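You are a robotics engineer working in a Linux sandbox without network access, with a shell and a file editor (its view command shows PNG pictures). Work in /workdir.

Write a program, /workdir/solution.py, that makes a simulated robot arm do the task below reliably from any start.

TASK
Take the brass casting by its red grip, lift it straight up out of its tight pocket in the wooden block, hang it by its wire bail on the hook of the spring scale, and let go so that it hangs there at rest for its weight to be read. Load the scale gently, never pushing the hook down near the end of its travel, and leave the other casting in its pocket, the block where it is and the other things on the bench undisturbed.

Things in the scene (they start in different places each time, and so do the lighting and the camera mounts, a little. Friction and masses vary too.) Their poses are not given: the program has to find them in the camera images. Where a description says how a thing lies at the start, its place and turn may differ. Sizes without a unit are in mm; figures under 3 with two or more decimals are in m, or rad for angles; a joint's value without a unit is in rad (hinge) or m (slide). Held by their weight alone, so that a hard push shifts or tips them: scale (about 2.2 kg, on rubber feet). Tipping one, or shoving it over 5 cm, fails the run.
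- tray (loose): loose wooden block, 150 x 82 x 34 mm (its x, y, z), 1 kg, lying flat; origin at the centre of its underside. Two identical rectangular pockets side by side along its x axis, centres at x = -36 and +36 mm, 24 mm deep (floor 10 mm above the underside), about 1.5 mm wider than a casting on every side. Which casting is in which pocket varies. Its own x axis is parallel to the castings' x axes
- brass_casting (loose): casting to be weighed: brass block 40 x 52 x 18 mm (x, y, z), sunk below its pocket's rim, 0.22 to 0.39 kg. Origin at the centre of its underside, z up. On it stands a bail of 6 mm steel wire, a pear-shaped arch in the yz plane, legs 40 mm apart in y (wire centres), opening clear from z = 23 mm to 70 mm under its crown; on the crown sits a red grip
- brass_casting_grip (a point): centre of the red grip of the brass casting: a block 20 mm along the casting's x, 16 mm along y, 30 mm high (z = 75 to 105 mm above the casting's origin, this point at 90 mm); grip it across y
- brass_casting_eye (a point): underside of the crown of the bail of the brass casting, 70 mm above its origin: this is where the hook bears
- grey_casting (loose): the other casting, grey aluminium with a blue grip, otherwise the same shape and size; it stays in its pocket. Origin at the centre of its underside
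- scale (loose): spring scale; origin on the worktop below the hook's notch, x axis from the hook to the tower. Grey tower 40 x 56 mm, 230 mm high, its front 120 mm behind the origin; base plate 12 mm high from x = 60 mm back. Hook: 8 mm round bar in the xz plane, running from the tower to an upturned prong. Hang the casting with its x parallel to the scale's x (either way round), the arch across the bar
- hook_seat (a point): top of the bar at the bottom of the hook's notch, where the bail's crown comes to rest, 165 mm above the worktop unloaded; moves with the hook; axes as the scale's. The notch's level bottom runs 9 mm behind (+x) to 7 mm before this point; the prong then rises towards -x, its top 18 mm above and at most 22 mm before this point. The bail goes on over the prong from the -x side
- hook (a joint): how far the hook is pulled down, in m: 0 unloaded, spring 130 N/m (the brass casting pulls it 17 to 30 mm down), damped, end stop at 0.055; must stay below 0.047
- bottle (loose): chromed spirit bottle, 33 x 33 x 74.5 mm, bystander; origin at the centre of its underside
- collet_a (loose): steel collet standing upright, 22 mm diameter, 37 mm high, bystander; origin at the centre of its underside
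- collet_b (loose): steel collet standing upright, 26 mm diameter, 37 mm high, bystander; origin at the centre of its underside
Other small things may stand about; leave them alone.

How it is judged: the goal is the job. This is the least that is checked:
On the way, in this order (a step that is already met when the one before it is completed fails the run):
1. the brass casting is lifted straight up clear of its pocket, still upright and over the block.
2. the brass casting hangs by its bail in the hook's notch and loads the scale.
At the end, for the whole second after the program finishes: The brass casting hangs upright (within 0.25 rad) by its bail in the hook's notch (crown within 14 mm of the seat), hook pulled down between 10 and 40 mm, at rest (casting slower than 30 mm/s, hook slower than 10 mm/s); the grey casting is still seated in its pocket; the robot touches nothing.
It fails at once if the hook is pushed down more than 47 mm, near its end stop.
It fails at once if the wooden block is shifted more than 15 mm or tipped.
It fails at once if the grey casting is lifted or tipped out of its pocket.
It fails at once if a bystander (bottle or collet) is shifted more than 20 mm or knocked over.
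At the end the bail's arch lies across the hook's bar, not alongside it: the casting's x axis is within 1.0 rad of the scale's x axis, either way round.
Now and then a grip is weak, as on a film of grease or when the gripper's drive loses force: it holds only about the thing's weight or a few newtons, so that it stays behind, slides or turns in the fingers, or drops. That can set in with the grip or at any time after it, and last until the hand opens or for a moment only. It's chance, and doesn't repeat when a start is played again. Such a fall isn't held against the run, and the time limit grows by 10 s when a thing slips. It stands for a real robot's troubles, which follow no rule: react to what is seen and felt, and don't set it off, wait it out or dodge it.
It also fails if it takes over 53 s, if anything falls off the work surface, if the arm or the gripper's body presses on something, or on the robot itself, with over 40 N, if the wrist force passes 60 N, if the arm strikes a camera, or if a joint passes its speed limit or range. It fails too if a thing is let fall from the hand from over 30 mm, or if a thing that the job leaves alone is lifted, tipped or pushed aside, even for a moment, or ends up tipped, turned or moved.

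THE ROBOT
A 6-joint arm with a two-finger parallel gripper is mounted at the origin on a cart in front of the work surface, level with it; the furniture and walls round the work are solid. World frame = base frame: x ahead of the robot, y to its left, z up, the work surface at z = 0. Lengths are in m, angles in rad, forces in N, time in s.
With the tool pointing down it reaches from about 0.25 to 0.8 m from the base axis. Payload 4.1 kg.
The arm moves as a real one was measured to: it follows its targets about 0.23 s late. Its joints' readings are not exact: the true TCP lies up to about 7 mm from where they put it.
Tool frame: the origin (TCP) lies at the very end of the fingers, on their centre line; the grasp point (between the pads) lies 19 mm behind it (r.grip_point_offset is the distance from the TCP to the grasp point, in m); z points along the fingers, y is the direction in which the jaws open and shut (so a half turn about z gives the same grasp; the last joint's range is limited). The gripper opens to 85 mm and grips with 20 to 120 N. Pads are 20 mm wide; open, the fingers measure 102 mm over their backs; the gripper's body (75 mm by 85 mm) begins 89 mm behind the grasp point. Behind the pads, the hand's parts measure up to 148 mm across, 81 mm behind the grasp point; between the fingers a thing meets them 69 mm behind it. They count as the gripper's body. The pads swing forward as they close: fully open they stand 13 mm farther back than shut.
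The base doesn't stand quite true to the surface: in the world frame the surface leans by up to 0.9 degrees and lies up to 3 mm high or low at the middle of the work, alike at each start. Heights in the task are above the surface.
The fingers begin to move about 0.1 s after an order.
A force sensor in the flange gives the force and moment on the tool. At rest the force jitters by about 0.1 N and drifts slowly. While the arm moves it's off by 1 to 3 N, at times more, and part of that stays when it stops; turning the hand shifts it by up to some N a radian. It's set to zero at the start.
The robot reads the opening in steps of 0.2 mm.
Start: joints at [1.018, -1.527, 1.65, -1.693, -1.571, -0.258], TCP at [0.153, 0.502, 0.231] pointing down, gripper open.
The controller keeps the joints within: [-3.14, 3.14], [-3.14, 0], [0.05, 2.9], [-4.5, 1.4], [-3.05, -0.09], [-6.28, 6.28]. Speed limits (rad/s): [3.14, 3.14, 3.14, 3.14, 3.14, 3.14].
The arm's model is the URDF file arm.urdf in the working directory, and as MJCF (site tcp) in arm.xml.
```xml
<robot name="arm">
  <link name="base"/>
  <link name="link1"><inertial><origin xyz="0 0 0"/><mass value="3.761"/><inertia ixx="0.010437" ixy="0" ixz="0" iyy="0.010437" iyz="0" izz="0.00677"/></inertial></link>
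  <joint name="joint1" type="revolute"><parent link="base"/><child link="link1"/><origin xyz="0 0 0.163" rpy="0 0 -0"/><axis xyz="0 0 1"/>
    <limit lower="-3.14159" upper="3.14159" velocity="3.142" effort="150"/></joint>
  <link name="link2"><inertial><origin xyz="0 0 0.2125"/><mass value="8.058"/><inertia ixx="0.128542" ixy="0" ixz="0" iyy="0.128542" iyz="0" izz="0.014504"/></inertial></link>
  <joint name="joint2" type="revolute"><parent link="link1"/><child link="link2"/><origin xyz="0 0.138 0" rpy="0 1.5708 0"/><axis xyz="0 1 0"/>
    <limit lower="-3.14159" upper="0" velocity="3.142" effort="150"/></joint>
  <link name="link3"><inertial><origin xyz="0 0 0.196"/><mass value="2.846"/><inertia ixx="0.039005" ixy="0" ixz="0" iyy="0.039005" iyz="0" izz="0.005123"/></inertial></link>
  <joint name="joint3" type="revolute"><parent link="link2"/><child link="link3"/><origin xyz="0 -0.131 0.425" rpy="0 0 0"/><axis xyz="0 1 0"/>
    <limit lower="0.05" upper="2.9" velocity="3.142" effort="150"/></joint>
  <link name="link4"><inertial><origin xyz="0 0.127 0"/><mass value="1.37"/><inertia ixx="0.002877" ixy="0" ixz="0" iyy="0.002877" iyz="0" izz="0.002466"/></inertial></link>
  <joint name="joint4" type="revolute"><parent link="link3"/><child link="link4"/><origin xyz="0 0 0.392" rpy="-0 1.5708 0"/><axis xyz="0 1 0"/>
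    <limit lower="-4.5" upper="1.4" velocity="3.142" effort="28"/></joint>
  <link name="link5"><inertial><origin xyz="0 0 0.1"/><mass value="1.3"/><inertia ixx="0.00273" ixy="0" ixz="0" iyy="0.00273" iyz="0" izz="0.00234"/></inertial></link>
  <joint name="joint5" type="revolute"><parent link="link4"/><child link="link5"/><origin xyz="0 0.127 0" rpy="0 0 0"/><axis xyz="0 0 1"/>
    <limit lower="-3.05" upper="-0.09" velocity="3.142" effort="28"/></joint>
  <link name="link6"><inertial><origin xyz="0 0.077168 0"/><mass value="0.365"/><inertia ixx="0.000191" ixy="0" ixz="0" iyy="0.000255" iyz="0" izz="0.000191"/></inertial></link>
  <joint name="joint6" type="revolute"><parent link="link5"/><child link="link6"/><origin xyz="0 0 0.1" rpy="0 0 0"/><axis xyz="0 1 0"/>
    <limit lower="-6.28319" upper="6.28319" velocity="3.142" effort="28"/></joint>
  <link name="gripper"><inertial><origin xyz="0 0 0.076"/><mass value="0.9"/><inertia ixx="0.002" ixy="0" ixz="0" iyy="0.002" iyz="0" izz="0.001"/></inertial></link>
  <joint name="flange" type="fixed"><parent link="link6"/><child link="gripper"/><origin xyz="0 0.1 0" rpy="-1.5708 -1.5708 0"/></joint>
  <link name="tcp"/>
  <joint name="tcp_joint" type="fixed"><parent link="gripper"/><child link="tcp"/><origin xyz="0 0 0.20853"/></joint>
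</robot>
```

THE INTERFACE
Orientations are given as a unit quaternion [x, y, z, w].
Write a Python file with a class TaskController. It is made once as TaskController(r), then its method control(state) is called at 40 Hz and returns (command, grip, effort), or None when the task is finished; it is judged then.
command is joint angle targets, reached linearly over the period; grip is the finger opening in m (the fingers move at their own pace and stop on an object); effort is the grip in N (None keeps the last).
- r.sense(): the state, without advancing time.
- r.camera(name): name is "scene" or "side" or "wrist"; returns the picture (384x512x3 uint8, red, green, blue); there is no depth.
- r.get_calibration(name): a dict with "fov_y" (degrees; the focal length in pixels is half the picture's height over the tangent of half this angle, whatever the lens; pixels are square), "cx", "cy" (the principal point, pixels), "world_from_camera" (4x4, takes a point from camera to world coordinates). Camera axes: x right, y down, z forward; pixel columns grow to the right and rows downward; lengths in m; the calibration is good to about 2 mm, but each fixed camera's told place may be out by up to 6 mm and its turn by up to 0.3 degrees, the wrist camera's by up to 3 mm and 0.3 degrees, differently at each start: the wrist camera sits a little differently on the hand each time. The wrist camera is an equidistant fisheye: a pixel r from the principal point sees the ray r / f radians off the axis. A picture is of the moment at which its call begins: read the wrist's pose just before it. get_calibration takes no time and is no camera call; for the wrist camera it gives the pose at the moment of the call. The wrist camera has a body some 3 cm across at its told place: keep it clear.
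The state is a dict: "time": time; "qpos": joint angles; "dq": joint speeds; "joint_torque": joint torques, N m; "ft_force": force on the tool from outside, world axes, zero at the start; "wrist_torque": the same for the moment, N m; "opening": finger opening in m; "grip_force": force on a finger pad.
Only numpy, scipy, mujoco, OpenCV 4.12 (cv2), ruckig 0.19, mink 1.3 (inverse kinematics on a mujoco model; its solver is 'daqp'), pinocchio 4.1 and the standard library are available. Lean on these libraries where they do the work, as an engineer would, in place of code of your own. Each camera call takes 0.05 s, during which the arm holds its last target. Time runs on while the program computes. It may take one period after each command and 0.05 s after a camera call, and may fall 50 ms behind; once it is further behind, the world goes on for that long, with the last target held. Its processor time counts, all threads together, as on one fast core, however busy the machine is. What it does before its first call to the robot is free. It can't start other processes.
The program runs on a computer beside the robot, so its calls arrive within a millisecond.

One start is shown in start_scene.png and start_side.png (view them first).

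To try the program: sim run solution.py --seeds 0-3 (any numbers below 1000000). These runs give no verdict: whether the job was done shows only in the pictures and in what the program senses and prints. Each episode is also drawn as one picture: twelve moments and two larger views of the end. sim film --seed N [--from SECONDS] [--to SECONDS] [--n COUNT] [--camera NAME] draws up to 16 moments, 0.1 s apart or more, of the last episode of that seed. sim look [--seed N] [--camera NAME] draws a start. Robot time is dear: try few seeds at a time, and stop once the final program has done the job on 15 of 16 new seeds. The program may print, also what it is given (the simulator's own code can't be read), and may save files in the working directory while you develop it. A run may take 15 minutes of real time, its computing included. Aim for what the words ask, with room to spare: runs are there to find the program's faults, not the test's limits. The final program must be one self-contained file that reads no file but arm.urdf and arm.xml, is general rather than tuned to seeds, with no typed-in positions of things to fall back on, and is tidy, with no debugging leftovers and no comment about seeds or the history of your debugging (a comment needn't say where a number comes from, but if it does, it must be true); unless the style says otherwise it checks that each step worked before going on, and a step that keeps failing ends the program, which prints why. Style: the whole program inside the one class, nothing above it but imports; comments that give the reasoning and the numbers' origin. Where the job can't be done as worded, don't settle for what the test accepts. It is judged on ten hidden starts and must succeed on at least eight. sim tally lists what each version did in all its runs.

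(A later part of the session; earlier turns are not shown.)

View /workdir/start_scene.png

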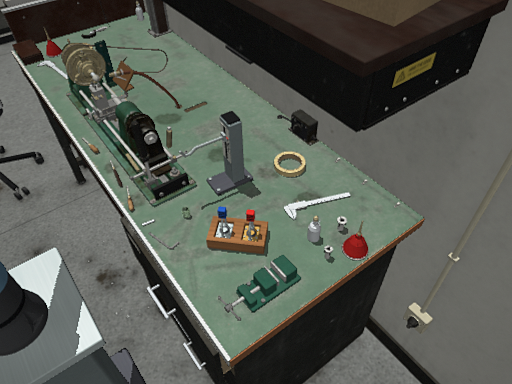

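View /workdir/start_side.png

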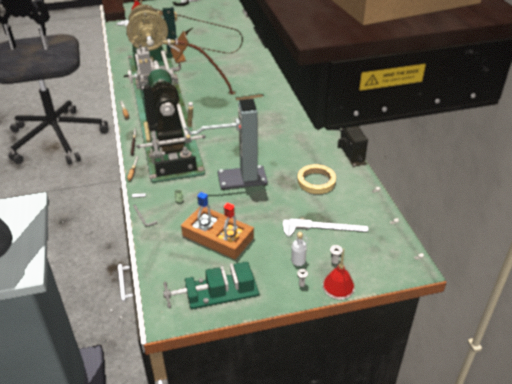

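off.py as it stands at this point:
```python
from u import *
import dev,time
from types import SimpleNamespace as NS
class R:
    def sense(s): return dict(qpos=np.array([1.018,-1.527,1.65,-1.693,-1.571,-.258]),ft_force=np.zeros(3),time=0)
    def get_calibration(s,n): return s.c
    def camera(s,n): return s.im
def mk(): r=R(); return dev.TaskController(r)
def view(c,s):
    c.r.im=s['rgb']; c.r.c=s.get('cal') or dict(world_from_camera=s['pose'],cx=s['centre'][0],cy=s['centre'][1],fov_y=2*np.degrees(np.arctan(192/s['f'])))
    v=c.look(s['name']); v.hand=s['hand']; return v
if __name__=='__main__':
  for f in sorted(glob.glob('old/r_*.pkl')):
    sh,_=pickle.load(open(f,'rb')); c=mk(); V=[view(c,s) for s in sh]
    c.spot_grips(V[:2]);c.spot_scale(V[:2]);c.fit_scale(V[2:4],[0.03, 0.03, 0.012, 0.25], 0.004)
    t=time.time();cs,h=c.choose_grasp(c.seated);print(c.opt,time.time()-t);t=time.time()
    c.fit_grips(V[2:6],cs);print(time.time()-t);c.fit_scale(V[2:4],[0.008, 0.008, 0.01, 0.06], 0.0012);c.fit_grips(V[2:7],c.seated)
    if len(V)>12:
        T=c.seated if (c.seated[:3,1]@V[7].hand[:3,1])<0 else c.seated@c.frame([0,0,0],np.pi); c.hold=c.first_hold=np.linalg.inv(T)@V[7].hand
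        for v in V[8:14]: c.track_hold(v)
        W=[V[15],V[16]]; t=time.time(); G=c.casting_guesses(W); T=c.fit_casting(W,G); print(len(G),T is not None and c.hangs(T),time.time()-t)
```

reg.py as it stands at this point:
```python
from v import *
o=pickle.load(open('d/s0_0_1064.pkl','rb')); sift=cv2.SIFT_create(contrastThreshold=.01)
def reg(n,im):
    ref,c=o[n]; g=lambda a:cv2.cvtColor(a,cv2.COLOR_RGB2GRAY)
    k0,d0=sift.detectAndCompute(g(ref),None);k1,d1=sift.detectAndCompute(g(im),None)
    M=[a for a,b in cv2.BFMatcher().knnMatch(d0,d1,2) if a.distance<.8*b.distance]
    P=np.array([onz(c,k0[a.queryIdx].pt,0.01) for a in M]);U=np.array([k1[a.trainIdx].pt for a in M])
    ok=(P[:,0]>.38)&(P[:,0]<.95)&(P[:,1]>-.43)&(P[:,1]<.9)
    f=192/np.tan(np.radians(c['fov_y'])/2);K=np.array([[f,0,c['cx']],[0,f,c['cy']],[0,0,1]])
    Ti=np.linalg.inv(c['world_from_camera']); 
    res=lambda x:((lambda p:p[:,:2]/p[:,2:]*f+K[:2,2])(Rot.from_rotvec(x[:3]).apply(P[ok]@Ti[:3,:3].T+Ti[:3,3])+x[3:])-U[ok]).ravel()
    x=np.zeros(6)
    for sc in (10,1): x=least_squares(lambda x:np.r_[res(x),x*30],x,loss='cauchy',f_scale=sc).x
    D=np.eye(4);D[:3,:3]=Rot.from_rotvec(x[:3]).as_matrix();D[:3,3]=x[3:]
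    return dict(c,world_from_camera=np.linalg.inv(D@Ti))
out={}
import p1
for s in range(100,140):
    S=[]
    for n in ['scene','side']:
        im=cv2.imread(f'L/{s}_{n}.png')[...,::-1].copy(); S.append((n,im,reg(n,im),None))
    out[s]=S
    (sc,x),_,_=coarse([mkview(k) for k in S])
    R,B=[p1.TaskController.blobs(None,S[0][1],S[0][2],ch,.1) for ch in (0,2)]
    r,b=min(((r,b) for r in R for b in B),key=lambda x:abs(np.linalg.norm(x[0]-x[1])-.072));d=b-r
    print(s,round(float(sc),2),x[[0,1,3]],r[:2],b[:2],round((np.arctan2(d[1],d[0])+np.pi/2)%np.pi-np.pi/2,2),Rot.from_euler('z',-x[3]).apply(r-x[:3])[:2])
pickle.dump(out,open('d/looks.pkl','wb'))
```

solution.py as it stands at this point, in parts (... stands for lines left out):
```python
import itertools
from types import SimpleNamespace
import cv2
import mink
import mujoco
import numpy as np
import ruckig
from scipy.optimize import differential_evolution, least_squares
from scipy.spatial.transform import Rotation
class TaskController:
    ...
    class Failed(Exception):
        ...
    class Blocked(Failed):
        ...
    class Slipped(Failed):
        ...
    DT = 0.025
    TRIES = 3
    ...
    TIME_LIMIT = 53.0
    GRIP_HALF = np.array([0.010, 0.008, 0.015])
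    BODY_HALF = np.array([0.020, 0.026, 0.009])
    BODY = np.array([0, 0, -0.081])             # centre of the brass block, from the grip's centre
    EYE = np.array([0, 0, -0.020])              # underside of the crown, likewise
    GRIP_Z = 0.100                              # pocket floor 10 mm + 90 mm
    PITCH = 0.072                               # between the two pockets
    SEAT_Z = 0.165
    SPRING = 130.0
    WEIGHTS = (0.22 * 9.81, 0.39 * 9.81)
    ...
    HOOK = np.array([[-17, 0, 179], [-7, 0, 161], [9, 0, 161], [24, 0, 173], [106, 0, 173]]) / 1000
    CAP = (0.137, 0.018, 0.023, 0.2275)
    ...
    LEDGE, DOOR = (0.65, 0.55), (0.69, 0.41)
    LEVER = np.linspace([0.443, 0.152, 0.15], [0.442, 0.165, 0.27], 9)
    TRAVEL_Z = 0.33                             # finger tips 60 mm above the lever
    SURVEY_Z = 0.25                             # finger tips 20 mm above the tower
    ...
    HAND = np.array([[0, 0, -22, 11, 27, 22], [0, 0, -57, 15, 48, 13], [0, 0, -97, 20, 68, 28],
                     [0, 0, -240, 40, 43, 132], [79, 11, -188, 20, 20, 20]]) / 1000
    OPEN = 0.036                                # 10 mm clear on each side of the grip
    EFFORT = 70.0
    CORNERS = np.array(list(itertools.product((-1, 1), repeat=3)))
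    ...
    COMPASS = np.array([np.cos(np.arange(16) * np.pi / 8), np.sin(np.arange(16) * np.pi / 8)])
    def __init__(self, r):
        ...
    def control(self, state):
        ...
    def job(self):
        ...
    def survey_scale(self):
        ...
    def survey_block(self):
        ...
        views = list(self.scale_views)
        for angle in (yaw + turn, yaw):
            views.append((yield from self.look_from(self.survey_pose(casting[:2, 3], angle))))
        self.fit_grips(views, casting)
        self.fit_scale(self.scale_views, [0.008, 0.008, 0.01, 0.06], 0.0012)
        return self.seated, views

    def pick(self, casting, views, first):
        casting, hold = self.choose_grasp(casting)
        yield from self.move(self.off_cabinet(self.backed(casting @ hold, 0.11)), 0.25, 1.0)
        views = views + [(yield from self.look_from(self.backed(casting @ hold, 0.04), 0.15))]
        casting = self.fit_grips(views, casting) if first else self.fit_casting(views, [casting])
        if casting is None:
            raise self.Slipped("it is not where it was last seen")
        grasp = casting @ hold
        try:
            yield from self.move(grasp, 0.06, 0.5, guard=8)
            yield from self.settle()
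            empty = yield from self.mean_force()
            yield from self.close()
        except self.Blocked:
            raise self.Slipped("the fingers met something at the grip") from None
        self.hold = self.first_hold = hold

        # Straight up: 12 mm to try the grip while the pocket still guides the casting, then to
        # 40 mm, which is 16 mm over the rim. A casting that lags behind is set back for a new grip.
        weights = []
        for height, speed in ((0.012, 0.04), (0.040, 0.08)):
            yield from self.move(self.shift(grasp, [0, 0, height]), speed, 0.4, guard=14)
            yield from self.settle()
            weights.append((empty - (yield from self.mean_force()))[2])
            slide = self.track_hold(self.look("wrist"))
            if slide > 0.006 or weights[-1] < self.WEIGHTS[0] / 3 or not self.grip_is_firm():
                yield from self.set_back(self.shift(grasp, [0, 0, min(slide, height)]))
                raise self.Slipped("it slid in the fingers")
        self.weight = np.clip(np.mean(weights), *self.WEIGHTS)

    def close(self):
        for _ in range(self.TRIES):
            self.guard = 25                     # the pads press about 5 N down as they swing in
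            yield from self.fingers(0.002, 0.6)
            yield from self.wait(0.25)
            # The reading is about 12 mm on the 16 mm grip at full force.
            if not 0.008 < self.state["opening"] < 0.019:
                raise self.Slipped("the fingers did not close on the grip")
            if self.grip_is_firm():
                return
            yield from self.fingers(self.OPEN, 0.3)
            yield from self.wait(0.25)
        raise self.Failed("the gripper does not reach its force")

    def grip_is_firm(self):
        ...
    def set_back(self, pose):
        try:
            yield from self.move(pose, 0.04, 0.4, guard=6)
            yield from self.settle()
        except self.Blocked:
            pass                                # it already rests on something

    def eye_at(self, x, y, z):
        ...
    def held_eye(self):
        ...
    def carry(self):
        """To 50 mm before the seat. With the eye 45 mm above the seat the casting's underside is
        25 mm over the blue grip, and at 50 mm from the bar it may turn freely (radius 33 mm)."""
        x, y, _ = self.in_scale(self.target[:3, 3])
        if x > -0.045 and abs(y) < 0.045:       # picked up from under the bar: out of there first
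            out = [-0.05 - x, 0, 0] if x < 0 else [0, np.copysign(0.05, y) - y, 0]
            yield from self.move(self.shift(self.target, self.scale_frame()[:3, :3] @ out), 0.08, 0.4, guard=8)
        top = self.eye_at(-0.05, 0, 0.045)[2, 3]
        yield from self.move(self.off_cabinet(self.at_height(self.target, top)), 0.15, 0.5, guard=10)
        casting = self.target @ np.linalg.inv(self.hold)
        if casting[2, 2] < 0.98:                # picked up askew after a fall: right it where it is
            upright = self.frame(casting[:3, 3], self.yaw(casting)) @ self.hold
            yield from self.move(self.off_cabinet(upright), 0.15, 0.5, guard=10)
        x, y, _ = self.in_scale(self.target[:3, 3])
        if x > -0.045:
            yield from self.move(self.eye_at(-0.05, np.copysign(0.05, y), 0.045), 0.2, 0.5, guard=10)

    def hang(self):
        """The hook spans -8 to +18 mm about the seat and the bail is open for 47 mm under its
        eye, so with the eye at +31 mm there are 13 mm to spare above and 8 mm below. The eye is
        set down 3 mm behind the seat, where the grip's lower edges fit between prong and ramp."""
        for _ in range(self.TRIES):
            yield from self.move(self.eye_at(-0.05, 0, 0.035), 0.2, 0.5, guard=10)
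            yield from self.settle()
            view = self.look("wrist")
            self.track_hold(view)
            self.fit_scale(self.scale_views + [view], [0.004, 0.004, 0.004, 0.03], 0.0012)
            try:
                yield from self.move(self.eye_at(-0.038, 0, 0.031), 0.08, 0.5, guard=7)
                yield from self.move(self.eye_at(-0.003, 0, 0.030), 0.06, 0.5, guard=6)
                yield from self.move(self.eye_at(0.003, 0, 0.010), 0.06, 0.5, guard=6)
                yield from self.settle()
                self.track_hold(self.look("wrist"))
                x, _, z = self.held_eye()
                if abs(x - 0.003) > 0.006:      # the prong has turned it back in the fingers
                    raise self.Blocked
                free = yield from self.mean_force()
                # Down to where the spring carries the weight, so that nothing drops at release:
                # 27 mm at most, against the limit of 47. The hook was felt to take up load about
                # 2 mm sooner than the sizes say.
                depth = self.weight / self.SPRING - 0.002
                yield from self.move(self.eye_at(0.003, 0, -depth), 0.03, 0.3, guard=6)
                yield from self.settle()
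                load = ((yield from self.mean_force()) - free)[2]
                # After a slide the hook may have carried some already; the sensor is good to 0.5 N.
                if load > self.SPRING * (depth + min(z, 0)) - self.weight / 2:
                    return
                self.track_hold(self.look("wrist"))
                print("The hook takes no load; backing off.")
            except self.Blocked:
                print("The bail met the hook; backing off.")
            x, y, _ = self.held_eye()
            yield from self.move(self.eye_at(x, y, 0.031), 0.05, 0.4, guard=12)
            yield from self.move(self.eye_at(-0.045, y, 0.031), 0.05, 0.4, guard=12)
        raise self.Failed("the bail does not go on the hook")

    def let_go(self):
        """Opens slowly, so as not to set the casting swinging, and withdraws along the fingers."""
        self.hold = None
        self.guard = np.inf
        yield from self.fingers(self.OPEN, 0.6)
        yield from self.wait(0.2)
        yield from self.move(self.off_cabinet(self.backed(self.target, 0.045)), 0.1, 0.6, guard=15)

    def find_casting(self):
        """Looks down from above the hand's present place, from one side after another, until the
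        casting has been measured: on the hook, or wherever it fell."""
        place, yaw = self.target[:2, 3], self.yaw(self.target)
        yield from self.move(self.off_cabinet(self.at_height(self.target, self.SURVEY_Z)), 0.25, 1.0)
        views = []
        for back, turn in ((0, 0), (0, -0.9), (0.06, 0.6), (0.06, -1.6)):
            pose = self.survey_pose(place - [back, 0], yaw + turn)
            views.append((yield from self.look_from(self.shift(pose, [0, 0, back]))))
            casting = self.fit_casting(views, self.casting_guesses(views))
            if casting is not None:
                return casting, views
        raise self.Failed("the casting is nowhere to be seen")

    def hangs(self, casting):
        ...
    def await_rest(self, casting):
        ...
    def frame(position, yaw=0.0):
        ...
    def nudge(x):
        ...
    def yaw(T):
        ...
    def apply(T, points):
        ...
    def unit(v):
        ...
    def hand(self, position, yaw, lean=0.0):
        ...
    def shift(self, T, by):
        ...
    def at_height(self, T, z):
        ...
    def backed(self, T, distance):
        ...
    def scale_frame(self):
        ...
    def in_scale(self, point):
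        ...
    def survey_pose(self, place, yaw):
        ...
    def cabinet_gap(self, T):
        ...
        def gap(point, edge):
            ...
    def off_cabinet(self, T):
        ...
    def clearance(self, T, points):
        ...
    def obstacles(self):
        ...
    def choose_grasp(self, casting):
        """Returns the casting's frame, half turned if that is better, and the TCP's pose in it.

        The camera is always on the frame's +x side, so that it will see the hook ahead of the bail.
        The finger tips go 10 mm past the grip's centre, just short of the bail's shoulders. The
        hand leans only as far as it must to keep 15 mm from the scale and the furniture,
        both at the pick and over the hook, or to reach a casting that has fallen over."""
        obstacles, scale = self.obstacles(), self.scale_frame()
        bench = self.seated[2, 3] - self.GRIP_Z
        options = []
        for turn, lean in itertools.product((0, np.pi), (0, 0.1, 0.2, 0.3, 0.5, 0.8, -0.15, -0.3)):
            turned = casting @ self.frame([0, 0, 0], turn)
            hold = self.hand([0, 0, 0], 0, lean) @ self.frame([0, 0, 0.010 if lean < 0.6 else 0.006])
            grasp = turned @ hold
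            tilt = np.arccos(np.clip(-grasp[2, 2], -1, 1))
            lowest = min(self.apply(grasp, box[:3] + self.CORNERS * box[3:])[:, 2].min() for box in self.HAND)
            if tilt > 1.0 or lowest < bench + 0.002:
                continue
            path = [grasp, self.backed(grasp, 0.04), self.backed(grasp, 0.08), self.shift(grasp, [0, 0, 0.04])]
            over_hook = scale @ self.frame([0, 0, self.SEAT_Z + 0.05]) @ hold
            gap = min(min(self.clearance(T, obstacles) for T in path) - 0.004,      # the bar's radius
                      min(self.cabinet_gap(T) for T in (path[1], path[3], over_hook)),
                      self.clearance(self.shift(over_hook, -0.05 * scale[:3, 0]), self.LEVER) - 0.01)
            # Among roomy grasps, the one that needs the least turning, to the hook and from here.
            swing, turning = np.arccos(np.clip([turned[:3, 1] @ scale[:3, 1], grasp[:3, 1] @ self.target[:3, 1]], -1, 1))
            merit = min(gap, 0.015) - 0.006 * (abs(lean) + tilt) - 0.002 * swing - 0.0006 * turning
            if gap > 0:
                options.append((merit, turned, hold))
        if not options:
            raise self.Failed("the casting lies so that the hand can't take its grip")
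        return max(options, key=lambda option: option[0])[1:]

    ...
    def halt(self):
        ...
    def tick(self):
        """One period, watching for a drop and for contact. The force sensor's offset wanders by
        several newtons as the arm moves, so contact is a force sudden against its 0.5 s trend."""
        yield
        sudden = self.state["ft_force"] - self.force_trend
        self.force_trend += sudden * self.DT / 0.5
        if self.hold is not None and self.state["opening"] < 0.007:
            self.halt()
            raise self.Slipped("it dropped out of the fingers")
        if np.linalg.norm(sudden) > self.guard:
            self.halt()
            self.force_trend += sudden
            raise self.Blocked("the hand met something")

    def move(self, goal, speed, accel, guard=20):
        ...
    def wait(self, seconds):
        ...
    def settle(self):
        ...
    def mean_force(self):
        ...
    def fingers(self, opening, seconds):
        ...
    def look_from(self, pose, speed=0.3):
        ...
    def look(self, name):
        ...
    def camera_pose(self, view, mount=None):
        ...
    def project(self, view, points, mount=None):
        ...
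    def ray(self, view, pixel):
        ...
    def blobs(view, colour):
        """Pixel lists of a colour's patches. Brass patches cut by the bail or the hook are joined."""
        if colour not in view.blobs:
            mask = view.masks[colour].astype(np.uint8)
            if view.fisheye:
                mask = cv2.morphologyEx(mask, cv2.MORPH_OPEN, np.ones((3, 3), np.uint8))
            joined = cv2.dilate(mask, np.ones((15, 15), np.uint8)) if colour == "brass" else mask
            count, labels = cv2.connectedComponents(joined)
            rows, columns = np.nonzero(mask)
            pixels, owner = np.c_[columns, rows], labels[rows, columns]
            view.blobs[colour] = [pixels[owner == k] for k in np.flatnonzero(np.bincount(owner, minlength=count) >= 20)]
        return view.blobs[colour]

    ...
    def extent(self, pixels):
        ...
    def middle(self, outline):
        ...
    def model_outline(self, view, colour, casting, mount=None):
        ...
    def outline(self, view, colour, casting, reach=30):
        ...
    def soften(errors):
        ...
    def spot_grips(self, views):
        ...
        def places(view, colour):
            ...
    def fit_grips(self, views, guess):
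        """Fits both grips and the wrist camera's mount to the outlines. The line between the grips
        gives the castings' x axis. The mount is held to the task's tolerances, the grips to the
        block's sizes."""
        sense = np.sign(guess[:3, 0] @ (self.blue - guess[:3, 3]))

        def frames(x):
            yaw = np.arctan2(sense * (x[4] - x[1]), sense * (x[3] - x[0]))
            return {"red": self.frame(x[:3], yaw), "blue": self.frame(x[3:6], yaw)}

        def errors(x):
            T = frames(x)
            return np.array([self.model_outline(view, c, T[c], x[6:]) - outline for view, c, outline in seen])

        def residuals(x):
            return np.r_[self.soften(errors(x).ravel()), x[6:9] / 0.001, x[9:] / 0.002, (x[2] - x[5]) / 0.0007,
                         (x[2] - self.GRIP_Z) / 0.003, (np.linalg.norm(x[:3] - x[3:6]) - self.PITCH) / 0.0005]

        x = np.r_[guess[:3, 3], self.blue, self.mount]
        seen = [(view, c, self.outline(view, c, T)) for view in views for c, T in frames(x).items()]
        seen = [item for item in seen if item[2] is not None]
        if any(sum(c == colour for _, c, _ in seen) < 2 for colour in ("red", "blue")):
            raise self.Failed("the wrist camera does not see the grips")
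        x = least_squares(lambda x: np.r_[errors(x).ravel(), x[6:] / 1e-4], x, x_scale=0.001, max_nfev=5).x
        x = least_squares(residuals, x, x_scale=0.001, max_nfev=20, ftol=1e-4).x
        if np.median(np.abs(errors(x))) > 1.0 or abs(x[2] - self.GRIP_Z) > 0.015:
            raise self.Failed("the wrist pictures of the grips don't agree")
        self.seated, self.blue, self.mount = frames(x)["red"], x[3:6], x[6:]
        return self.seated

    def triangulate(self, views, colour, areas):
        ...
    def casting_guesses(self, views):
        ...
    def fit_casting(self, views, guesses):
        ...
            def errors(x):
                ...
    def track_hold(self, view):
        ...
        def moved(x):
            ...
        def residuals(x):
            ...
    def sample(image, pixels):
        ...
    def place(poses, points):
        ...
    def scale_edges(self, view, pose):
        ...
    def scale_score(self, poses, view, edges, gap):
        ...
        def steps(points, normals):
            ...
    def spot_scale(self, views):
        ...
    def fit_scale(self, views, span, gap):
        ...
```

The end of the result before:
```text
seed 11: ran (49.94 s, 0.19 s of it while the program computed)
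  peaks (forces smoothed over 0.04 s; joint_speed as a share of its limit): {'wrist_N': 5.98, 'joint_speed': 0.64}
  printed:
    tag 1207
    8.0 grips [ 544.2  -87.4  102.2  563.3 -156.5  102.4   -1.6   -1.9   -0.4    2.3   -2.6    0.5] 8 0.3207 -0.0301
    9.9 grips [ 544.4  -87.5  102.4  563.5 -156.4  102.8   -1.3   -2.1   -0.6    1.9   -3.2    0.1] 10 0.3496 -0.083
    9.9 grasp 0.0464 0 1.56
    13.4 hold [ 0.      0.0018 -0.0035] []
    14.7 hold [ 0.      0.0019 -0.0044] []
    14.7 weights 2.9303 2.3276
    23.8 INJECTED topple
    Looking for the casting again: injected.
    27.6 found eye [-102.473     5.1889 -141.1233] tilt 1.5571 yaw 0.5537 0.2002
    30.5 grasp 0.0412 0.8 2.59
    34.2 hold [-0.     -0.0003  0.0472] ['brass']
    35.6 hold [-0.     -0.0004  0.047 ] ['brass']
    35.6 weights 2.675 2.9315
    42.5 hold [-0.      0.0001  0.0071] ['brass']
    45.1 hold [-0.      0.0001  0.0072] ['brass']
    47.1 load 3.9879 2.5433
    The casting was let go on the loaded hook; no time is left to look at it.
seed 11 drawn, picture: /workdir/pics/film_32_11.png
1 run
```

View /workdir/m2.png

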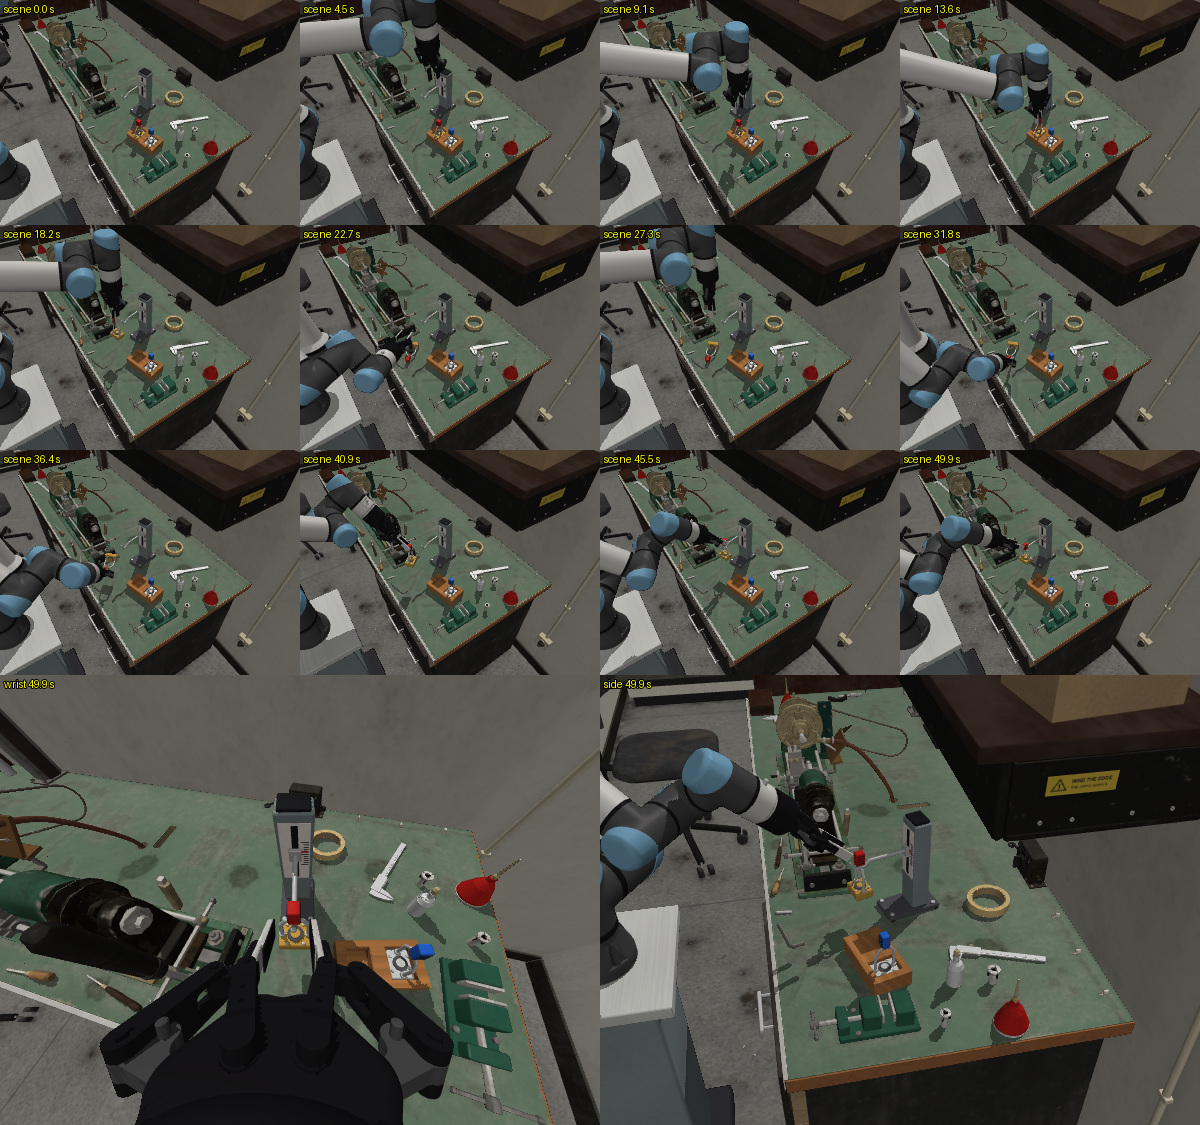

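```bash
cd /workdir; python - <<'E'
s=open('solution.py').read()
a=s.index("        casting = self.target @ np.linalg.inv(self.hold)\n        if casting[2, 2] < 0.98"); b=s.index("        x, y, _ = self.in_scale(self.target[:3, 3])\n        if x > -0.045:\n")
s=s[:a]+'''        if (self.target @ np.linalg.inv(self.hold))[2, 2] < 0.95:
            # Picked up askew after a fall. It is turned above the hook with the hand upright,
            # since a leaning hand would sweep a wide circle.
            for yaw in (self.yaw(self.target), self.scale[3]):
                pose = self.off_cabinet(self.hand([*self.target[:2, 3], 0.28], yaw))
                yield from self.move(pose, 0.25, 0.6, guard=12)
'''+s[b:]
open('solution.py','w').write(s)
E
cat > plan.py <<'E'
from off import *
from solution import TaskController as B
from scipy.spatial.transform import Rotation as Rot
import collections
L=pickle.load(open('d/looks.pkl','rb')); lay=[]
for s,S in L.items():
    c=B(R()); V=[view(c,dict(rgb=k[1],cal=k[2],name=k[0],hand=None)) for k in S]
    try: c.spot_grips(V);c.spot_scale(V); lay.append((s,c.scale,c.seated,c.blue))
    except c.Failed as e: print(s,e)
print(len(lay))
class P(B):
    def move(s,goal,speed,accel,guard=20):
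        A=s.target; w=Rot.from_matrix(goal[:3,:3]@A[:3,:3].T).as_rotvec(); ob=s.obstacles(); s.n+=1
        for u in np.linspace(0,1,15):
            T=s.shift(A,u*(goal[:3,3]-A[:3,3])); T[:3,:3]=Rot.from_rotvec(u*w).as_matrix()@A[:3,:3]
            s.rec('cab',s.cabinet_gap(T)); s.rec('lever',s.clearance(T,s.LEVER)-.008)
            if s.stage<2: s.rec('hand',s.clearance(T,ob)-.004)
            if s.hold is not None:
                p=s.apply(s.hold@np.linalg.inv(T),np.vstack([ob[:40],ob[-21:]]) if s.stage<2 else ob[-21:])
                for cc,h in ((s.BODY,s.BODY_HALF),([0,0,-.045],[.003,.026,.03]),(0,s.GRIP_HALF)): s.rec('cast',np.linalg.norm(np.maximum(np.abs(p-cc)-h,0),axis=1).min())
        s.target=goal; s.dist+=1
        if s.hold is not None and s.held_eye()[0]>-.051 and abs(s.held_eye()[1])<1e-3 and s.held_eye()[2]<.036: s.stage=2
        return; yield
    def rec(s,k,v): s.m[k]=min(s.m.get(k,(9,)),(round(float(v)*1000),s.n))
    def tick(s): return; yield
    def look(s,n): return None
    def fit_scale(s,*a): pass
    def fit_grips(s,v,g): return g
    def track_hold(s,v): return 0
    def close(s): s.f=-3; return; yield
    def grip_is_firm(s): return True
    def mean_force(s):
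        return np.array([0,0,s.f if s.stage<2 else next(s.ff)]); yield
    def run(s):
        yield from s.survey_scale(); c,v=yield from s.survey_block(); yield from s.pick(c,v,True); s.lean=round(float(np.arcsin(-s.hold[0,2]*-1)),2)
        yield from s.carry(); yield from s.hang(); yield from s.let_go()
        s.fit_casting=lambda v,g: 1 if len(v)>1 else None; s.casting_guesses=lambda v:0
        yield from s.find_casting()
rng=np.random.default_rng(0); cnt=collections.Counter()
for sd,sc,se,bl in lay:
  for swap in (0,1):
    c=P(R());c.m={};c.n=0;c.dist=0;c.stage=0;c.f=0;c.ff=iter([0,3]); c.scale=sc.copy(); c.seated=se.copy();c.blue=bl.copy()
    if swap: c.seated[:3,3],c.blue=bl.copy(),se[:3,3].copy()
    try: list(c.run()); cnt[c.lean]+=1
    except c.Failed as e: print(sd,swap,e); continue
    if min(v[0] for v in c.m.values())<14: print(sd,swap,c.lean,c.m)
print(cnt)
E
python plan.py
```

```text
40
Traceback (most recent call last):
  File "/workdir/plan.py", line 44, in <module>
    try: list(c.run()); cnt[c.lean]+=1
         ~~~~^^^^^^^^^
  File "/workdir/plan.py", line 36, in run
    yield from s.carry(); yield from s.hang(); yield from s.let_go()
                                               ^^^^^^^^^^^^^^^^^^^^^
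  File "/workdir/solution.py", line 280, in let_go
    yield from self.fingers(self.OPEN, 0.6)
  File "/workdir/solution.py", line 501, in fingers
    for order in np.linspace(self.state["opening"], opening, round(seconds / self.DT)):
                             ~~~~~~~~~~^^^^^^^^^^^
KeyError: 'opening'
```

```bash
cd /workdir; sed -i 's/time=0)/time=0,opening=.03)/' off.py; python plan.py
```

```text
40
100 0 0.0 {'cab': (9,), 'lever': (9,), 'hand': (9,), 'cast': (9,)}
100 1 0.0 {'cab': (9,), 'lever': (9,), 'hand': (9,), 'cast': (9,)}
101 0 0.0 {'cab': (9,), 'lever': (9,), 'hand': (9,), 'cast': (9,)}
101 1 0.0 {'cab': (9,), 'lever': (9,), 'hand': (9,), 'cast': (9,)}
102 0 0.0 {'cab': (9,), 'lever': (9,), 'hand': (9,), 'cast': (9,)}
102 1 0.0 {'cab': (9,), 'lever': (9,), 'hand': (9,), 'cast': (9,)}
103 0 0.0 {'cab': (9,), 'lever': (9,), 'hand': (9,), 'cast': (9,)}
103 1 0.0 {'cab': (9,), 'lever': (9,), 'hand': (9,), 'cast': (9,)}
104 0 0.2 {'cab': (9,), 'lever': (9,), 'hand': (9,), 'cast': (9,)}
104 1 0.2 {'cab': (9,), 'lever': (9,), 'hand': (9,), 'cast': (9,)}
105 0 0.0 {'cab': (9,), 'lever': (9,), 'hand': (9,), 'cast': (9,)}
105 1 0.0 {'cab': (9,), 'lever': (9,), 'hand': (9,), 'cast': (9,)}
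106 0 0.0 {'cab': (9,), 'lever': (9,), 'hand': (9,), 'cast': (9,)}
106 1 0.0 {'cab': (9,), 'lever': (9,), 'hand': (9,), 'cast': (9,)}
107 0 0.0 {'cab': (9,), 'lever': (9,), 'hand': (9,), 'cast': (9,)}
107 1 0.0 {'cab': (9,), 'lever': (9,), 'hand': (9,), 'cast': (9,)}
108 0 0.0 {'cab': (9,), 'lever': (9,), 'hand': (9,), 'cast': (9,)}
108 1 0.0 {'cab': (9,), 'lever': (9,), 'hand': (9,), 'cast': (9,)}
109 0 0.0 {'cab': (9,), 'lever': (9,), 'hand': (9,), 'cast': (9,)}
109 1 0.0 {'cab': (9,), 'lever': (9,), 'hand': (9,), 'cast': (9,)}
110 0 0.0 {'cab': (9,), 'lever': (9,), 'hand': (9,), 'cast': (9,)}
110 1 0.0 {'cab': (9,), 'lever': (9,), 'hand': (9,), 'cast': (9,)}
111 0 0.0 {'cab': (9,), 'lever': (9,), 'hand': (9,), 'cast': (9,)}
111 1 0.0 {'cab': (9,), 'lever': (9,), 'hand': (9,), 'cast': (9,)}
112 0 0.0 {'cab': (9,), 'lever': (9,), 'hand': (9,), 'cast': (9,)}
112 1 0.0 {'cab': (9,), 'lever': (9,), 'hand': (9,), 'cast': (9,)}
113 0 0.0 {'cab': (9,), 'lever': (9,), 'hand': (9,), 'cast': (9,)}
113 1 0.0 {'cab': (9,), 'lever': (9,), 'hand': (9,), 'cast': (9,)}
114 0 0.0 {'cab': (9,), 'lever': (9,), 'hand': (9,), 'cast': (9,)}
114 1 0.0 {'cab': (9,), 'lever': (9,), 'hand': (9,), 'cast': (9,)}
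115 0 0.0 {'cab': (9,), 'lever': (9,), 'hand': (9,), 'cast': (9,)}
115 1 0.0 {'cab': (9,), 'lever': (9,), 'hand': (9,), 'cast': (9,)}
116 0 0.0 {'cab': (9,), 'lever': (9,), 'hand': (9,), 'cast': (9,)}
116 1 0.0 {'cab': (9,), 'lever': (9,), 'hand': (9,), 'cast': (9,)}
117 0 0.0 {'cab': (9,), 'lever': (9,), 'hand': (9,), 'cast': (9,)}
117 1 0.0 {'cab': (9,), 'lever': (9,), 'hand': (9,), 'cast': (9,)}
118 0 0.0 {'cab': (9,), 'lever': (9,), 'hand': (9,), 'cast': (9,)}
118 1 0.0 {'cab': (9,), 'lever': (9,), 'hand': (9,), 'cast': (9,)}
119 0 0.0 {'cab': (9,), 'lever': (9,), 'hand': (9,), 'cast': (9,)}
119 1 0.0 {'cab': (9,), 'lever': (9,), 'hand': (9,), 'cast': (9,)}
120 0 0.0 {'cab': (9,), 'lever': (9,), 'hand': (9,), 'cast': (9,)}
120 1 0.0 {'cab': (9,), 'lever': (9,), 'hand': (9,), 'cast': (9,)}
121 0 0.0 {'cab': (9,), 'lever': (9,), 'hand': (9,), 'cast': (9,)}
121 1 0.0 {'cab': (9,), 'lever': (9,), 'hand': (9,), 'cast': (9,)}
122 0 0.0 {'cab': (9,), 'lever': (9,), 'hand': (9,), 'cast': (9,)}
122 1 0.0 {'cab': (9,), 'lever': (9,), 'hand': (9,), 'cast': (9,)}
123 0 0.0 {'cab': (9,), 'lever': (9,), 'hand': (9,), 'cast': (9,)}
123 1 0.0 {'cab': (9,), 'lever': (9,), 'hand': (9,), 'cast': (9,)}
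124 0 0.0 {'cab': (9,), 'lever': (9,), 'hand': (9,), 'cast': (9,)}
124 1 0.0 {'cab': (9,), 'lever': (9,), 'hand': (9,), 'cast': (9,)}
125 0 0.0 {'cab': (9,), 'lever': (9,), 'hand': (9,), 'cast': (9,)}
125 1 0.0 {'cab': (9,), 'lever': (9,), 'hand': (9,), 'cast': (9,)}
126 0 -0.15 {'cab': (9,), 'lever': (9,), 'hand': (9,), 'cast': (9,)}
126 1 0.3 {'cab': (9,), 'lever': (9,), 'hand': (9,), 'cast': (9,)}
127 0 0.0 {'cab': (9,), 'lever': (9,), 'hand': (9,), 'cast': (9,)}
127 1 0.0 {'cab': (9,), 'lever': (9,), 'hand': (9,), 'cast': (9,)}
128 0 0.0 {'cab': (9,), 'lever': (9,), 'hand': (9,), 'cast': (9,)}
128 1 0.0 {'cab': (9,), 'lever': (9,), 'hand': (9,), 'cast': (9,)}
129 0 0.0 {'cab': (9,), 'lever': (9,), 'hand': (9,), 'cast': (9,)}
129 1 0.0 {'cab': (9,), 'lever': (9,), 'hand': (9,), 'cast': (9,)}
130 0 0.0 {'cab': (9,), 'lever': (9,), 'hand': (9,), 'cast': (9,)}
130 1 0.0 {'cab': (9,), 'lever': (9,), 'hand': (9,), 'cast': (9,)}
131 0 0.0 {'cab': (9,), 'lever': (9,), 'hand': (9,), 'cast': (9,)}
131 1 0.0 {'cab': (9,), 'lever': (9,), 'hand': (9,), 'cast': (9,)}
132 0 0.0 {'cab': (9,), 'lever': (9,), 'hand': (9,), 'cast': (9,)}
132 1 0.0 {'cab': (9,), 'lever': (9,), 'hand': (9,), 'cast': (9,)}
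133 0 0.0 {'cab': (9,), 'lever': (9,), 'hand': (9,), 'cast': (9,)}
133 1 0.0 {'cab': (9,), 'lever': (9,), 'hand': (9,), 'cast': (9,)}
134 0 0.0 {'cab': (9,), 'lever': (9,), 'hand': (9,), 'cast': (9,)}
134 1 0.0 {'cab': (9,), 'lever': (9,), 'hand': (9,), 'cast': (9,)}
135 0 0.0 {'cab': (9,), 'lever': (9,), 'hand': (9,), 'cast': (9,)}
135 1 0.0 {'cab': (9,), 'lever': (9,), 'hand': (9,), 'cast': (9,)}
136 0 0.0 {'cab': (9,), 'lever': (9,), 'hand': (9,), 'cast': (9,)}
136 1 0.0 {'cab': (9,), 'lever': (9,), 'hand': (9,), 'cast': (9,)}
137 0 0.0 {'cab': (9,), 'lever': (9,), 'hand': (9,), 'cast': (9,)}
137 1 0.0 {'cab': (9,), 'lever': (9,), 'hand': (9,), 'cast': (9,)}
138 0 0.0 {'cab': (9,), 'lever': (9,), 'hand': (9,), 'cast': (9,)}
138 1 0.0 {'cab': (9,), 'lever': (9,), 'hand': (9,), 'cast': (9,)}
139 0 0.0 {'cab': (9,), 'lever': (9,), 'hand': (9,), 'cast': (9,)}
139 1 0.0 {'cab': (9,), 'lever': (9,), 'hand': (9,), 'cast': (9,)}
Counter({0.0: 76, 0.2: 2, -0.15: 1, 0.3: 1})
```

```bash
cd /workdir; sed -i 's/(k,(9,))/(k,(999,))/; s/for swap in (0,1):/for swap in (0,1,0,1,0,1):/; s/^    try: list(c.run())/    J=rng.uniform(-1,1,4)*[.012,.012,0,.12]; c.scale+=J\n    try: list(c.run())/' plan.py; python plan.py
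```

```text
40
103 1 0.0 {'cab': (59, 19), 'lever': (52, 2), 'hand': (34, 13), 'cast': (12, 14)}
103 1 0.0 {'cab': (69, 20), 'lever': (50, 14), 'hand': (34, 14), 'cast': (10, 17)}
104 1 0.2 {'cab': (14, 21), 'lever': (58, 2), 'hand': (35, 13), 'cast': (11, 14)}
104 1 0.2 {'cab': (18, 21), 'lever': (59, 2), 'hand': (34, 13), 'cast': (11, 15)}
116 0 0.0 {'cab': (13, 21), 'lever': (58, 2), 'hand': (34, 13), 'cast': (20, 13)}
116 1 0.0 {'cab': (13, 21), 'lever': (54, 2), 'hand': (34, 13), 'cast': (26, 13)}
123 1 0.0 {'cab': (13, 22), 'lever': (52, 2), 'hand': (19, 9), 'cast': (24, 14)}
123 0 0.0 {'cab': (13, 21), 'lever': (52, 2), 'hand': (34, 13), 'cast': (12, 16)}
126 0 0.3 {'cab': (20, 12), 'lever': (43, 14), 'hand': (13, 10), 'cast': (11, 15)}
126 0 -0.15 {'cab': (20, 20), 'lever': (52, 2), 'hand': (9, 10), 'cast': (11, 15)}
126 1 0.3 {'cab': (58, 20), 'lever': (28, 8), 'hand': (11, 11), 'cast': (24, 13)}
126 0 -0.15 {'cab': (19, 20), 'lever': (51, 2), 'hand': (8, 10), 'cast': (11, 15)}
138 0 0.0 {'cab': (37, 20), 'lever': (51, 2), 'hand': (34, 14), 'cast': (12, 15)}
Counter({0.0: 222, -0.15: 6, 0.1: 4, 0.3: 4, 0.2: 3, -0.3: 1})
```

```bash
cd /workdir; python - <<'E'
s=open('solution.py').read()
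def rep(a,b):
    global s
    assert a in s,a
    s=s.replace(a,b)
rep('''                # 27 mm at most, against the limit of 47. The hook was felt to take up load about
                # 2 mm sooner than the sizes say.''','''                # 28 mm at most, against the limit of 47. Measured by force, the hook takes up load
                # some 2 mm sooner than the sizes say.''')
rep('''guard=15)

    def find_casting''','''guard=15)
        yield from self.wait(0.25)

    def find_casting''')
rep('''            swing, turning = np.arccos(np.clip([turned[:3, 1] @ scale[:3, 1], grasp[:3, 1] @ self.target[:3, 1]], -1, 1))
''','''            cosines = turned[:3, 1] @ scale[:3, 1], grasp[:3, 1] @ self.target[:3, 1]
            swing, turning = np.arccos(np.clip(cosines, -1, 1))
''')
rep('''            count, labels = cv2.connectedComponents(joined)
''','''            labels = cv2.connectedComponents(joined)[1]
''')
rep("np.bincount(owner, minlength=count) >= 20","np.bincount(owner) >= 20")
rep("raise self.Blocked\n",'raise self.Blocked("the casting is turned in the fingers")\n')
rep('''            except self.Blocked:
                print("The bail met the hook; backing off.")''','''            except self.Blocked as why:
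                print(f"Backing off the hook: {why}.")''')
rep('print("The hook takes no load; backing off.")','print("Backing off the hook: it takes no load.")')
rep('''        x = least_squares(lambda x: np.r_[errors(x).ravel(), x[6:] / 1e-4]''','''        # Plain least squares with the mount held still comes close; the robust fit finishes.
        x = least_squares(lambda x: np.r_[errors(x).ravel(), x[6:] / 1e-4]''')
rep('''    def close(self):
''','''    def close(self):
        """Shuts the fingers gently, and takes a new grip if the drive gives out."""
''')
rep('''    def pick(self, casting, views, first):
''','''    def pick(self, casting, views, first):
        """Comes in along the fingers, measures the grip once more from 40 mm, grips, lifts and weighs."""
''')
open('solution.py','w').write(s)
E
awk 'length>120{print FILENAME": "FNR": "length}' solution.py; python mkdev.py; python - <<'E'
from off import *
for f in sorted(glob.glob('d/r_*.pkl')):
  sh,_=pickle.load(open(f,'rb'))
  if 'cal' not in sh[0] or len(sh)<14: continue
  c=mk();c.tag=0;s=sh[-1];c.mount=s['mount']; T=c.frame(s['blue'],c.yaw(s['seated'])); out=[]
  for k in sh[7:]:
    v=view(c,k); o=c.outline(v,'blue',T)
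    if o is not None: out.append(np.linalg.norm(c.middle(o-c.model_outline(v,'blue',T)))*np.linalg.norm(T[:3,3]-v.pose[:3,3])/v.f*1000)
  print(f,np.round(out,1))
E
sed -n 85,300p solution.py
```

```text
d/r_1207.pkl [0.5 0.4 0.3 0.6 4.2 0.9 1.3]
d/r_206.pkl [3.  0.6 0.3 0.1 3.  2.  0.5 0.1 0.8 1.2 0.8 0.7 0.3 0.2 0.1 0.2 0.2 0.2 0.1 0.2]
d/r_2631.pkl [0.3 0.2 0.6 0.3 0.4 1.  1.  1.1 1.  1.1 1.1]
d/r_5544.pkl [3.5 0.5 0.3 0.2 4.  0.7 0.6 0.3 0.4 0.7 0.6 0.6 0.6 0.6 0.6]
d/r_7394.pkl [1.2 0.6 0.3 0.5 1.3 1.2 1.4 1.5 1.3 1.6]
d/r_8429.pkl [1.6 0.8 0.1 1.3 0.5 0.6 0.8 0.4 0.6 0.2 0.8 0.8 0.8 0.8 0.8 0.8]
d/r_8827.pkl [4.2 2.1 0.4 0.4 0.6 1.4 0.5 0.8 0.7 0.8 0.6 0.6 0.8]
d/r_9066.pkl [0.6 0.  0.2 0.5 0.9 1.  0.4 0.5 0.6 0.6]
        self.seated = None                      # the brass casting's pose in its pocket
        self.blue = None                        # centre of the grey casting's grip
        self.hold = None                        # while holding: the TCP in the casting's frame
        self.first_hold = None                  # the same when the fingers shut
        self.weight = None
        self.steps = self.job()

    def control(self, state):
        self.state = state
        try:
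            next(self.steps)
        except StopIteration:
            return None
        except self.Failed as why:
            print(f"Stopped: {why}.")
            return None
        return self.q, self.grip, self.EFFORT

    # ------------------------------------------------------------------ the job

    def job(self):
        fixed = [self.look("scene"), self.look("side")]
        self.spot_grips(fixed)
        self.spot_scale(fixed)
        yield from self.survey_scale()
        casting, views = yield from self.survey_block()
        for attempt in range(self.TRIES):
            try:
                yield from self.pick(casting, views, first=attempt == 0)
                yield from self.carry()
                yield from self.hang()
            except self.Slipped as why:
                print(f"Looking for the casting again: {why}.")
                yield from self.let_go()
            else:
                yield from self.let_go()
                if self.state["time"] > self.TIME_LIMIT - 6:    # what the last check takes
                    print("The casting was let go on the loaded hook; no time is left to look at it.")
                    return
            casting, views = yield from self.find_casting()
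            if self.hangs(casting):
                yield from self.await_rest(casting)
                print("The casting hangs at rest in the notch.")
                return
            if casting[2, 3] > self.GRIP_Z + 0.035:     # higher than if it stood on the block
                raise self.Failed("the casting is caught on the scale, but not in the notch")
        raise self.Failed("the casting keeps getting away")

    def survey_scale(self):
        """Two wrist pictures of the hook, 110 mm apart for depth."""
        poses = [self.off_cabinet(self.scale_frame() @ self.hand([-0.01, y, 0.30], 0, 0.12))
                 for y in (0.02, -0.09)]
        yield from self.move(self.at_height(self.target, self.TRAVEL_Z), 0.45, 1.2)
        yield from self.move(self.at_height(poses[0], self.TRAVEL_Z), 0.45, 1.2)
        for pose in poses:
            self.scale_views.append((yield from self.look_from(pose)))
        self.fit_scale(self.scale_views, [0.03, 0.03, 0.012, 0.25], 0.004)

    def survey_block(self):
        """Two pictures with only the last joint turned between them. That swings the camera round
        the true tool axis, which shows how it is mounted as well as where the grips are."""
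        casting, hold = self.choose_grasp(self.seated)
        yaw = self.yaw(casting @ hold)
        turn = 1.1 if yaw < self.scale[3] else -1.1
        views = list(self.scale_views)
        for angle in (yaw + turn, yaw):
            views.append((yield from self.look_from(self.survey_pose(casting[:2, 3], angle))))
        self.fit_grips(views, casting)
        self.fit_scale(self.scale_views, [0.008, 0.008, 0.01, 0.06], 0.0012)
        return self.seated, views

    def pick(self, casting, views, first):
        """Comes in along the fingers, measures the grip once more from 40 mm, grips, lifts and weighs."""
        casting, hold = self.choose_grasp(casting)
        yield from self.move(self.off_cabinet(self.backed(casting @ hold, 0.11)), 0.25, 1.0)
        views = views + [(yield from self.look_from(self.backed(casting @ hold, 0.04), 0.15))]
        casting = self.fit_grips(views, casting) if first else self.fit_casting(views, [casting])
        if casting is None:
            raise self.Slipped("it is not where it was last seen")
        grasp = casting @ hold
        try:
            yield from self.move(grasp, 0.06, 0.5, guard=8)
            yield from self.settle()
            empty = yield from self.mean_force()
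            yield from self.close()
        except self.Blocked:
            raise self.Slipped("the fingers met something at the grip") from None
        self.hold = self.first_hold = hold

        # Straight up: 12 mm to try the grip while the pocket still guides the casting, then to
        # 40 mm, which is 16 mm over the rim. A casting that lags behind is set back for a new grip.
        weights = []
        for height, speed in ((0.012, 0.04), (0.040, 0.08)):
            yield from self.move(self.shift(grasp, [0, 0, height]), speed, 0.4, guard=14)
            yield from self.settle()
            weights.append((empty - (yield from self.mean_force()))[2])
            slide = self.track_hold(self.look("wrist"))
            if slide > 0.006 or weights[-1] < self.WEIGHTS[0] / 3 or not self.grip_is_firm():
                yield from self.set_back(self.shift(grasp, [0, 0, min(slide, height)]))
                raise self.Slipped("it slid in the fingers")
        self.weight = np.clip(np.mean(weights), *self.WEIGHTS)

    def close(self):
        """Shuts the fingers gently, and takes a new grip if the drive gives out."""
        for _ in range(self.TRIES):
            self.guard = 25                     # the pads press about 5 N down as they swing in
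            yield from self.fingers(0.002, 0.6)
            yield from self.wait(0.25)
            # The reading is about 12 mm on the 16 mm grip at full force.
            if not 0.008 < self.state["opening"] < 0.019:
                raise self.Slipped("the fingers did not close on the grip")
            if self.grip_is_firm():
                return
            yield from self.fingers(self.OPEN, 0.3)
            yield from self.wait(0.25)
        raise self.Failed("the gripper does not reach its force")

    def grip_is_firm(self):
        return self.state["grip_force"] > self.EFFORT / 2

    def set_back(self, pose):
        try:
            yield from self.move(pose, 0.04, 0.4, guard=6)
            yield from self.settle()
        except self.Blocked:
            pass                                # it already rests on something

    def eye_at(self, x, y, z):
        """The hand's pose that holds the casting square to the scale, its eye there from the seat."""
        return self.scale_frame() @ self.frame(np.array([x, y, z + self.SEAT_Z]) - self.EYE) @ self.hold

    def held_eye(self):
        """Where the held casting's eye is, from the unloaded seat."""
        return self.in_scale(self.apply(self.target @ np.linalg.inv(self.hold), self.EYE)) - [0, 0, self.SEAT_Z]

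    def carry(self):
        """To 50 mm before the seat. With the eye 45 mm above the seat the casting's underside is
        25 mm over the blue grip, and at 50 mm from the bar it may turn freely (radius 33 mm)."""
        x, y, _ = self.in_scale(self.target[:3, 3])
        if x > -0.045 and abs(y) < 0.045:       # picked up from under the bar: out of there first
            out = [-0.05 - x, 0, 0] if x < 0 else [0, np.copysign(0.05, y) - y, 0]
            yield from self.move(self.shift(self.target, self.scale_frame()[:3, :3] @ out), 0.08, 0.4, guard=8)
        top = self.eye_at(-0.05, 0, 0.045)[2, 3]
        yield from self.move(self.off_cabinet(self.at_height(self.target, top)), 0.15, 0.5, guard=10)
        if (self.target @ np.linalg.inv(self.hold))[2, 2] < 0.95:
            # Picked up askew after a fall. It is turned above the hook with the hand upright,
            # since a leaning hand would sweep a wide circle.
            for yaw in (self.yaw(self.target), self.scale[3]):
                pose = self.off_cabinet(self.hand([*self.target[:2, 3], 0.28], yaw))
                yield from self.move(pose, 0.25, 0.6, guard=12)
        x, y, _ = self.in_scale(self.target[:3, 3])
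        if x > -0.045:
            yield from self.move(self.eye_at(-0.05, np.copysign(0.05, y), 0.045), 0.2, 0.5, guard=10)

    def hang(self):
        """The hook spans -8 to +18 mm about the seat and the bail is open for 47 mm under its
        eye, so with the eye at +31 mm there are 13 mm to spare above and 8 mm below. The eye is
        set down 3 mm behind the seat, where the grip's lower edges fit between prong and ramp."""
        for _ in range(self.TRIES):
            yield from self.move(self.eye_at(-0.05, 0, 0.035), 0.2, 0.5, guard=10)
            yield from self.settle()
            view = self.look("wrist")
            self.track_hold(view)
            self.fit_scale(self.scale_views + [view], [0.004, 0.004, 0.004, 0.03], 0.0012)
            try:
                yield from self.move(self.eye_at(-0.038, 0, 0.031), 0.08, 0.5, guard=7)
                yield from self.move(self.eye_at(-0.003, 0, 0.030), 0.06, 0.5, guard=6)
                yield from self.move(self.eye_at(0.003, 0, 0.010), 0.06, 0.5, guard=6)
                yield from self.settle()
                self.track_hold(self.look("wrist"))
                x, _, z = self.held_eye()
                if abs(x - 0.003) > 0.006:      # the prong has turned it back in the fingers
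                    raise self.Blocked("the casting is turned in the fingers")
                free = yield from self.mean_force()
                # Down to where the spring carries the weight, so that nothing drops at release:
                # 28 mm at most, against the limit of 47. Measured by force, the hook takes up load
                # some 2 mm sooner than the sizes say.
                depth = self.weight / self.SPRING - 0.002
                yield from self.move(self.eye_at(0.003, 0, -depth), 0.03, 0.3, guard=6)
                yield from self.settle()
                load = ((yield from self.mean_force()) - free)[2]
                # After a slide the hook may have carried some already; the sensor is good to 0.5 N.
                if load > self.SPRING * (depth + min(z, 0)) - self.weight / 2:
                    return
                self.track_hold(self.look("wrist"))
                print("Backing off the hook: it takes no load.")
            except self.Blocked as why:
                print(f"Backing off the hook: {why}.")
            x, y, _ = self.held_eye()
            yield from self.move(self.eye_at(x, y, 0.031), 0.05, 0.4, guard=12)
            yield from self.move(self.eye_at(-0.045, y, 0.031), 0.05, 0.4, guard=12)
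        raise self.Failed("the bail does not go on the hook")

    def let_go(self):
        """Opens slowly, so as not to set the casting swinging, and withdraws along the fingers."""
        self.hold = None
        self.guard = np.inf
        yield from self.fingers(self.OPEN, 0.6)
        yield from self.wait(0.2)
        yield from self.move(self.off_cabinet(self.backed(self.target, 0.045)), 0.1, 0.6, guard=15)
        yield from self.wait(0.25)

    def find_casting(self):
        """Looks down from above the hand's present place, from one side after another, until the
        casting has been measured: on the hook, or wherever it fell."""
        place, yaw = self.target[:2, 3], self.yaw(self.target)
        yield from self.move(self.off_cabinet(self.at_height(self.target, self.SURVEY_Z)), 0.25, 1.0)
        views = []
        for back, turn in ((0, 0), (0, -0.9), (0.06, 0.6), (0.06, -1.6)):
            pose = self.survey_pose(place - [back, 0], yaw + turn)
            views.append((yield from self.look_from(self.shift(pose, [0, 0, back]))))
            casting = self.fit_casting(views, self.casting_guesses(views))
            if casting is not None:
                return casting, views
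        raise self.Failed("the casting is nowhere to be seen")
```

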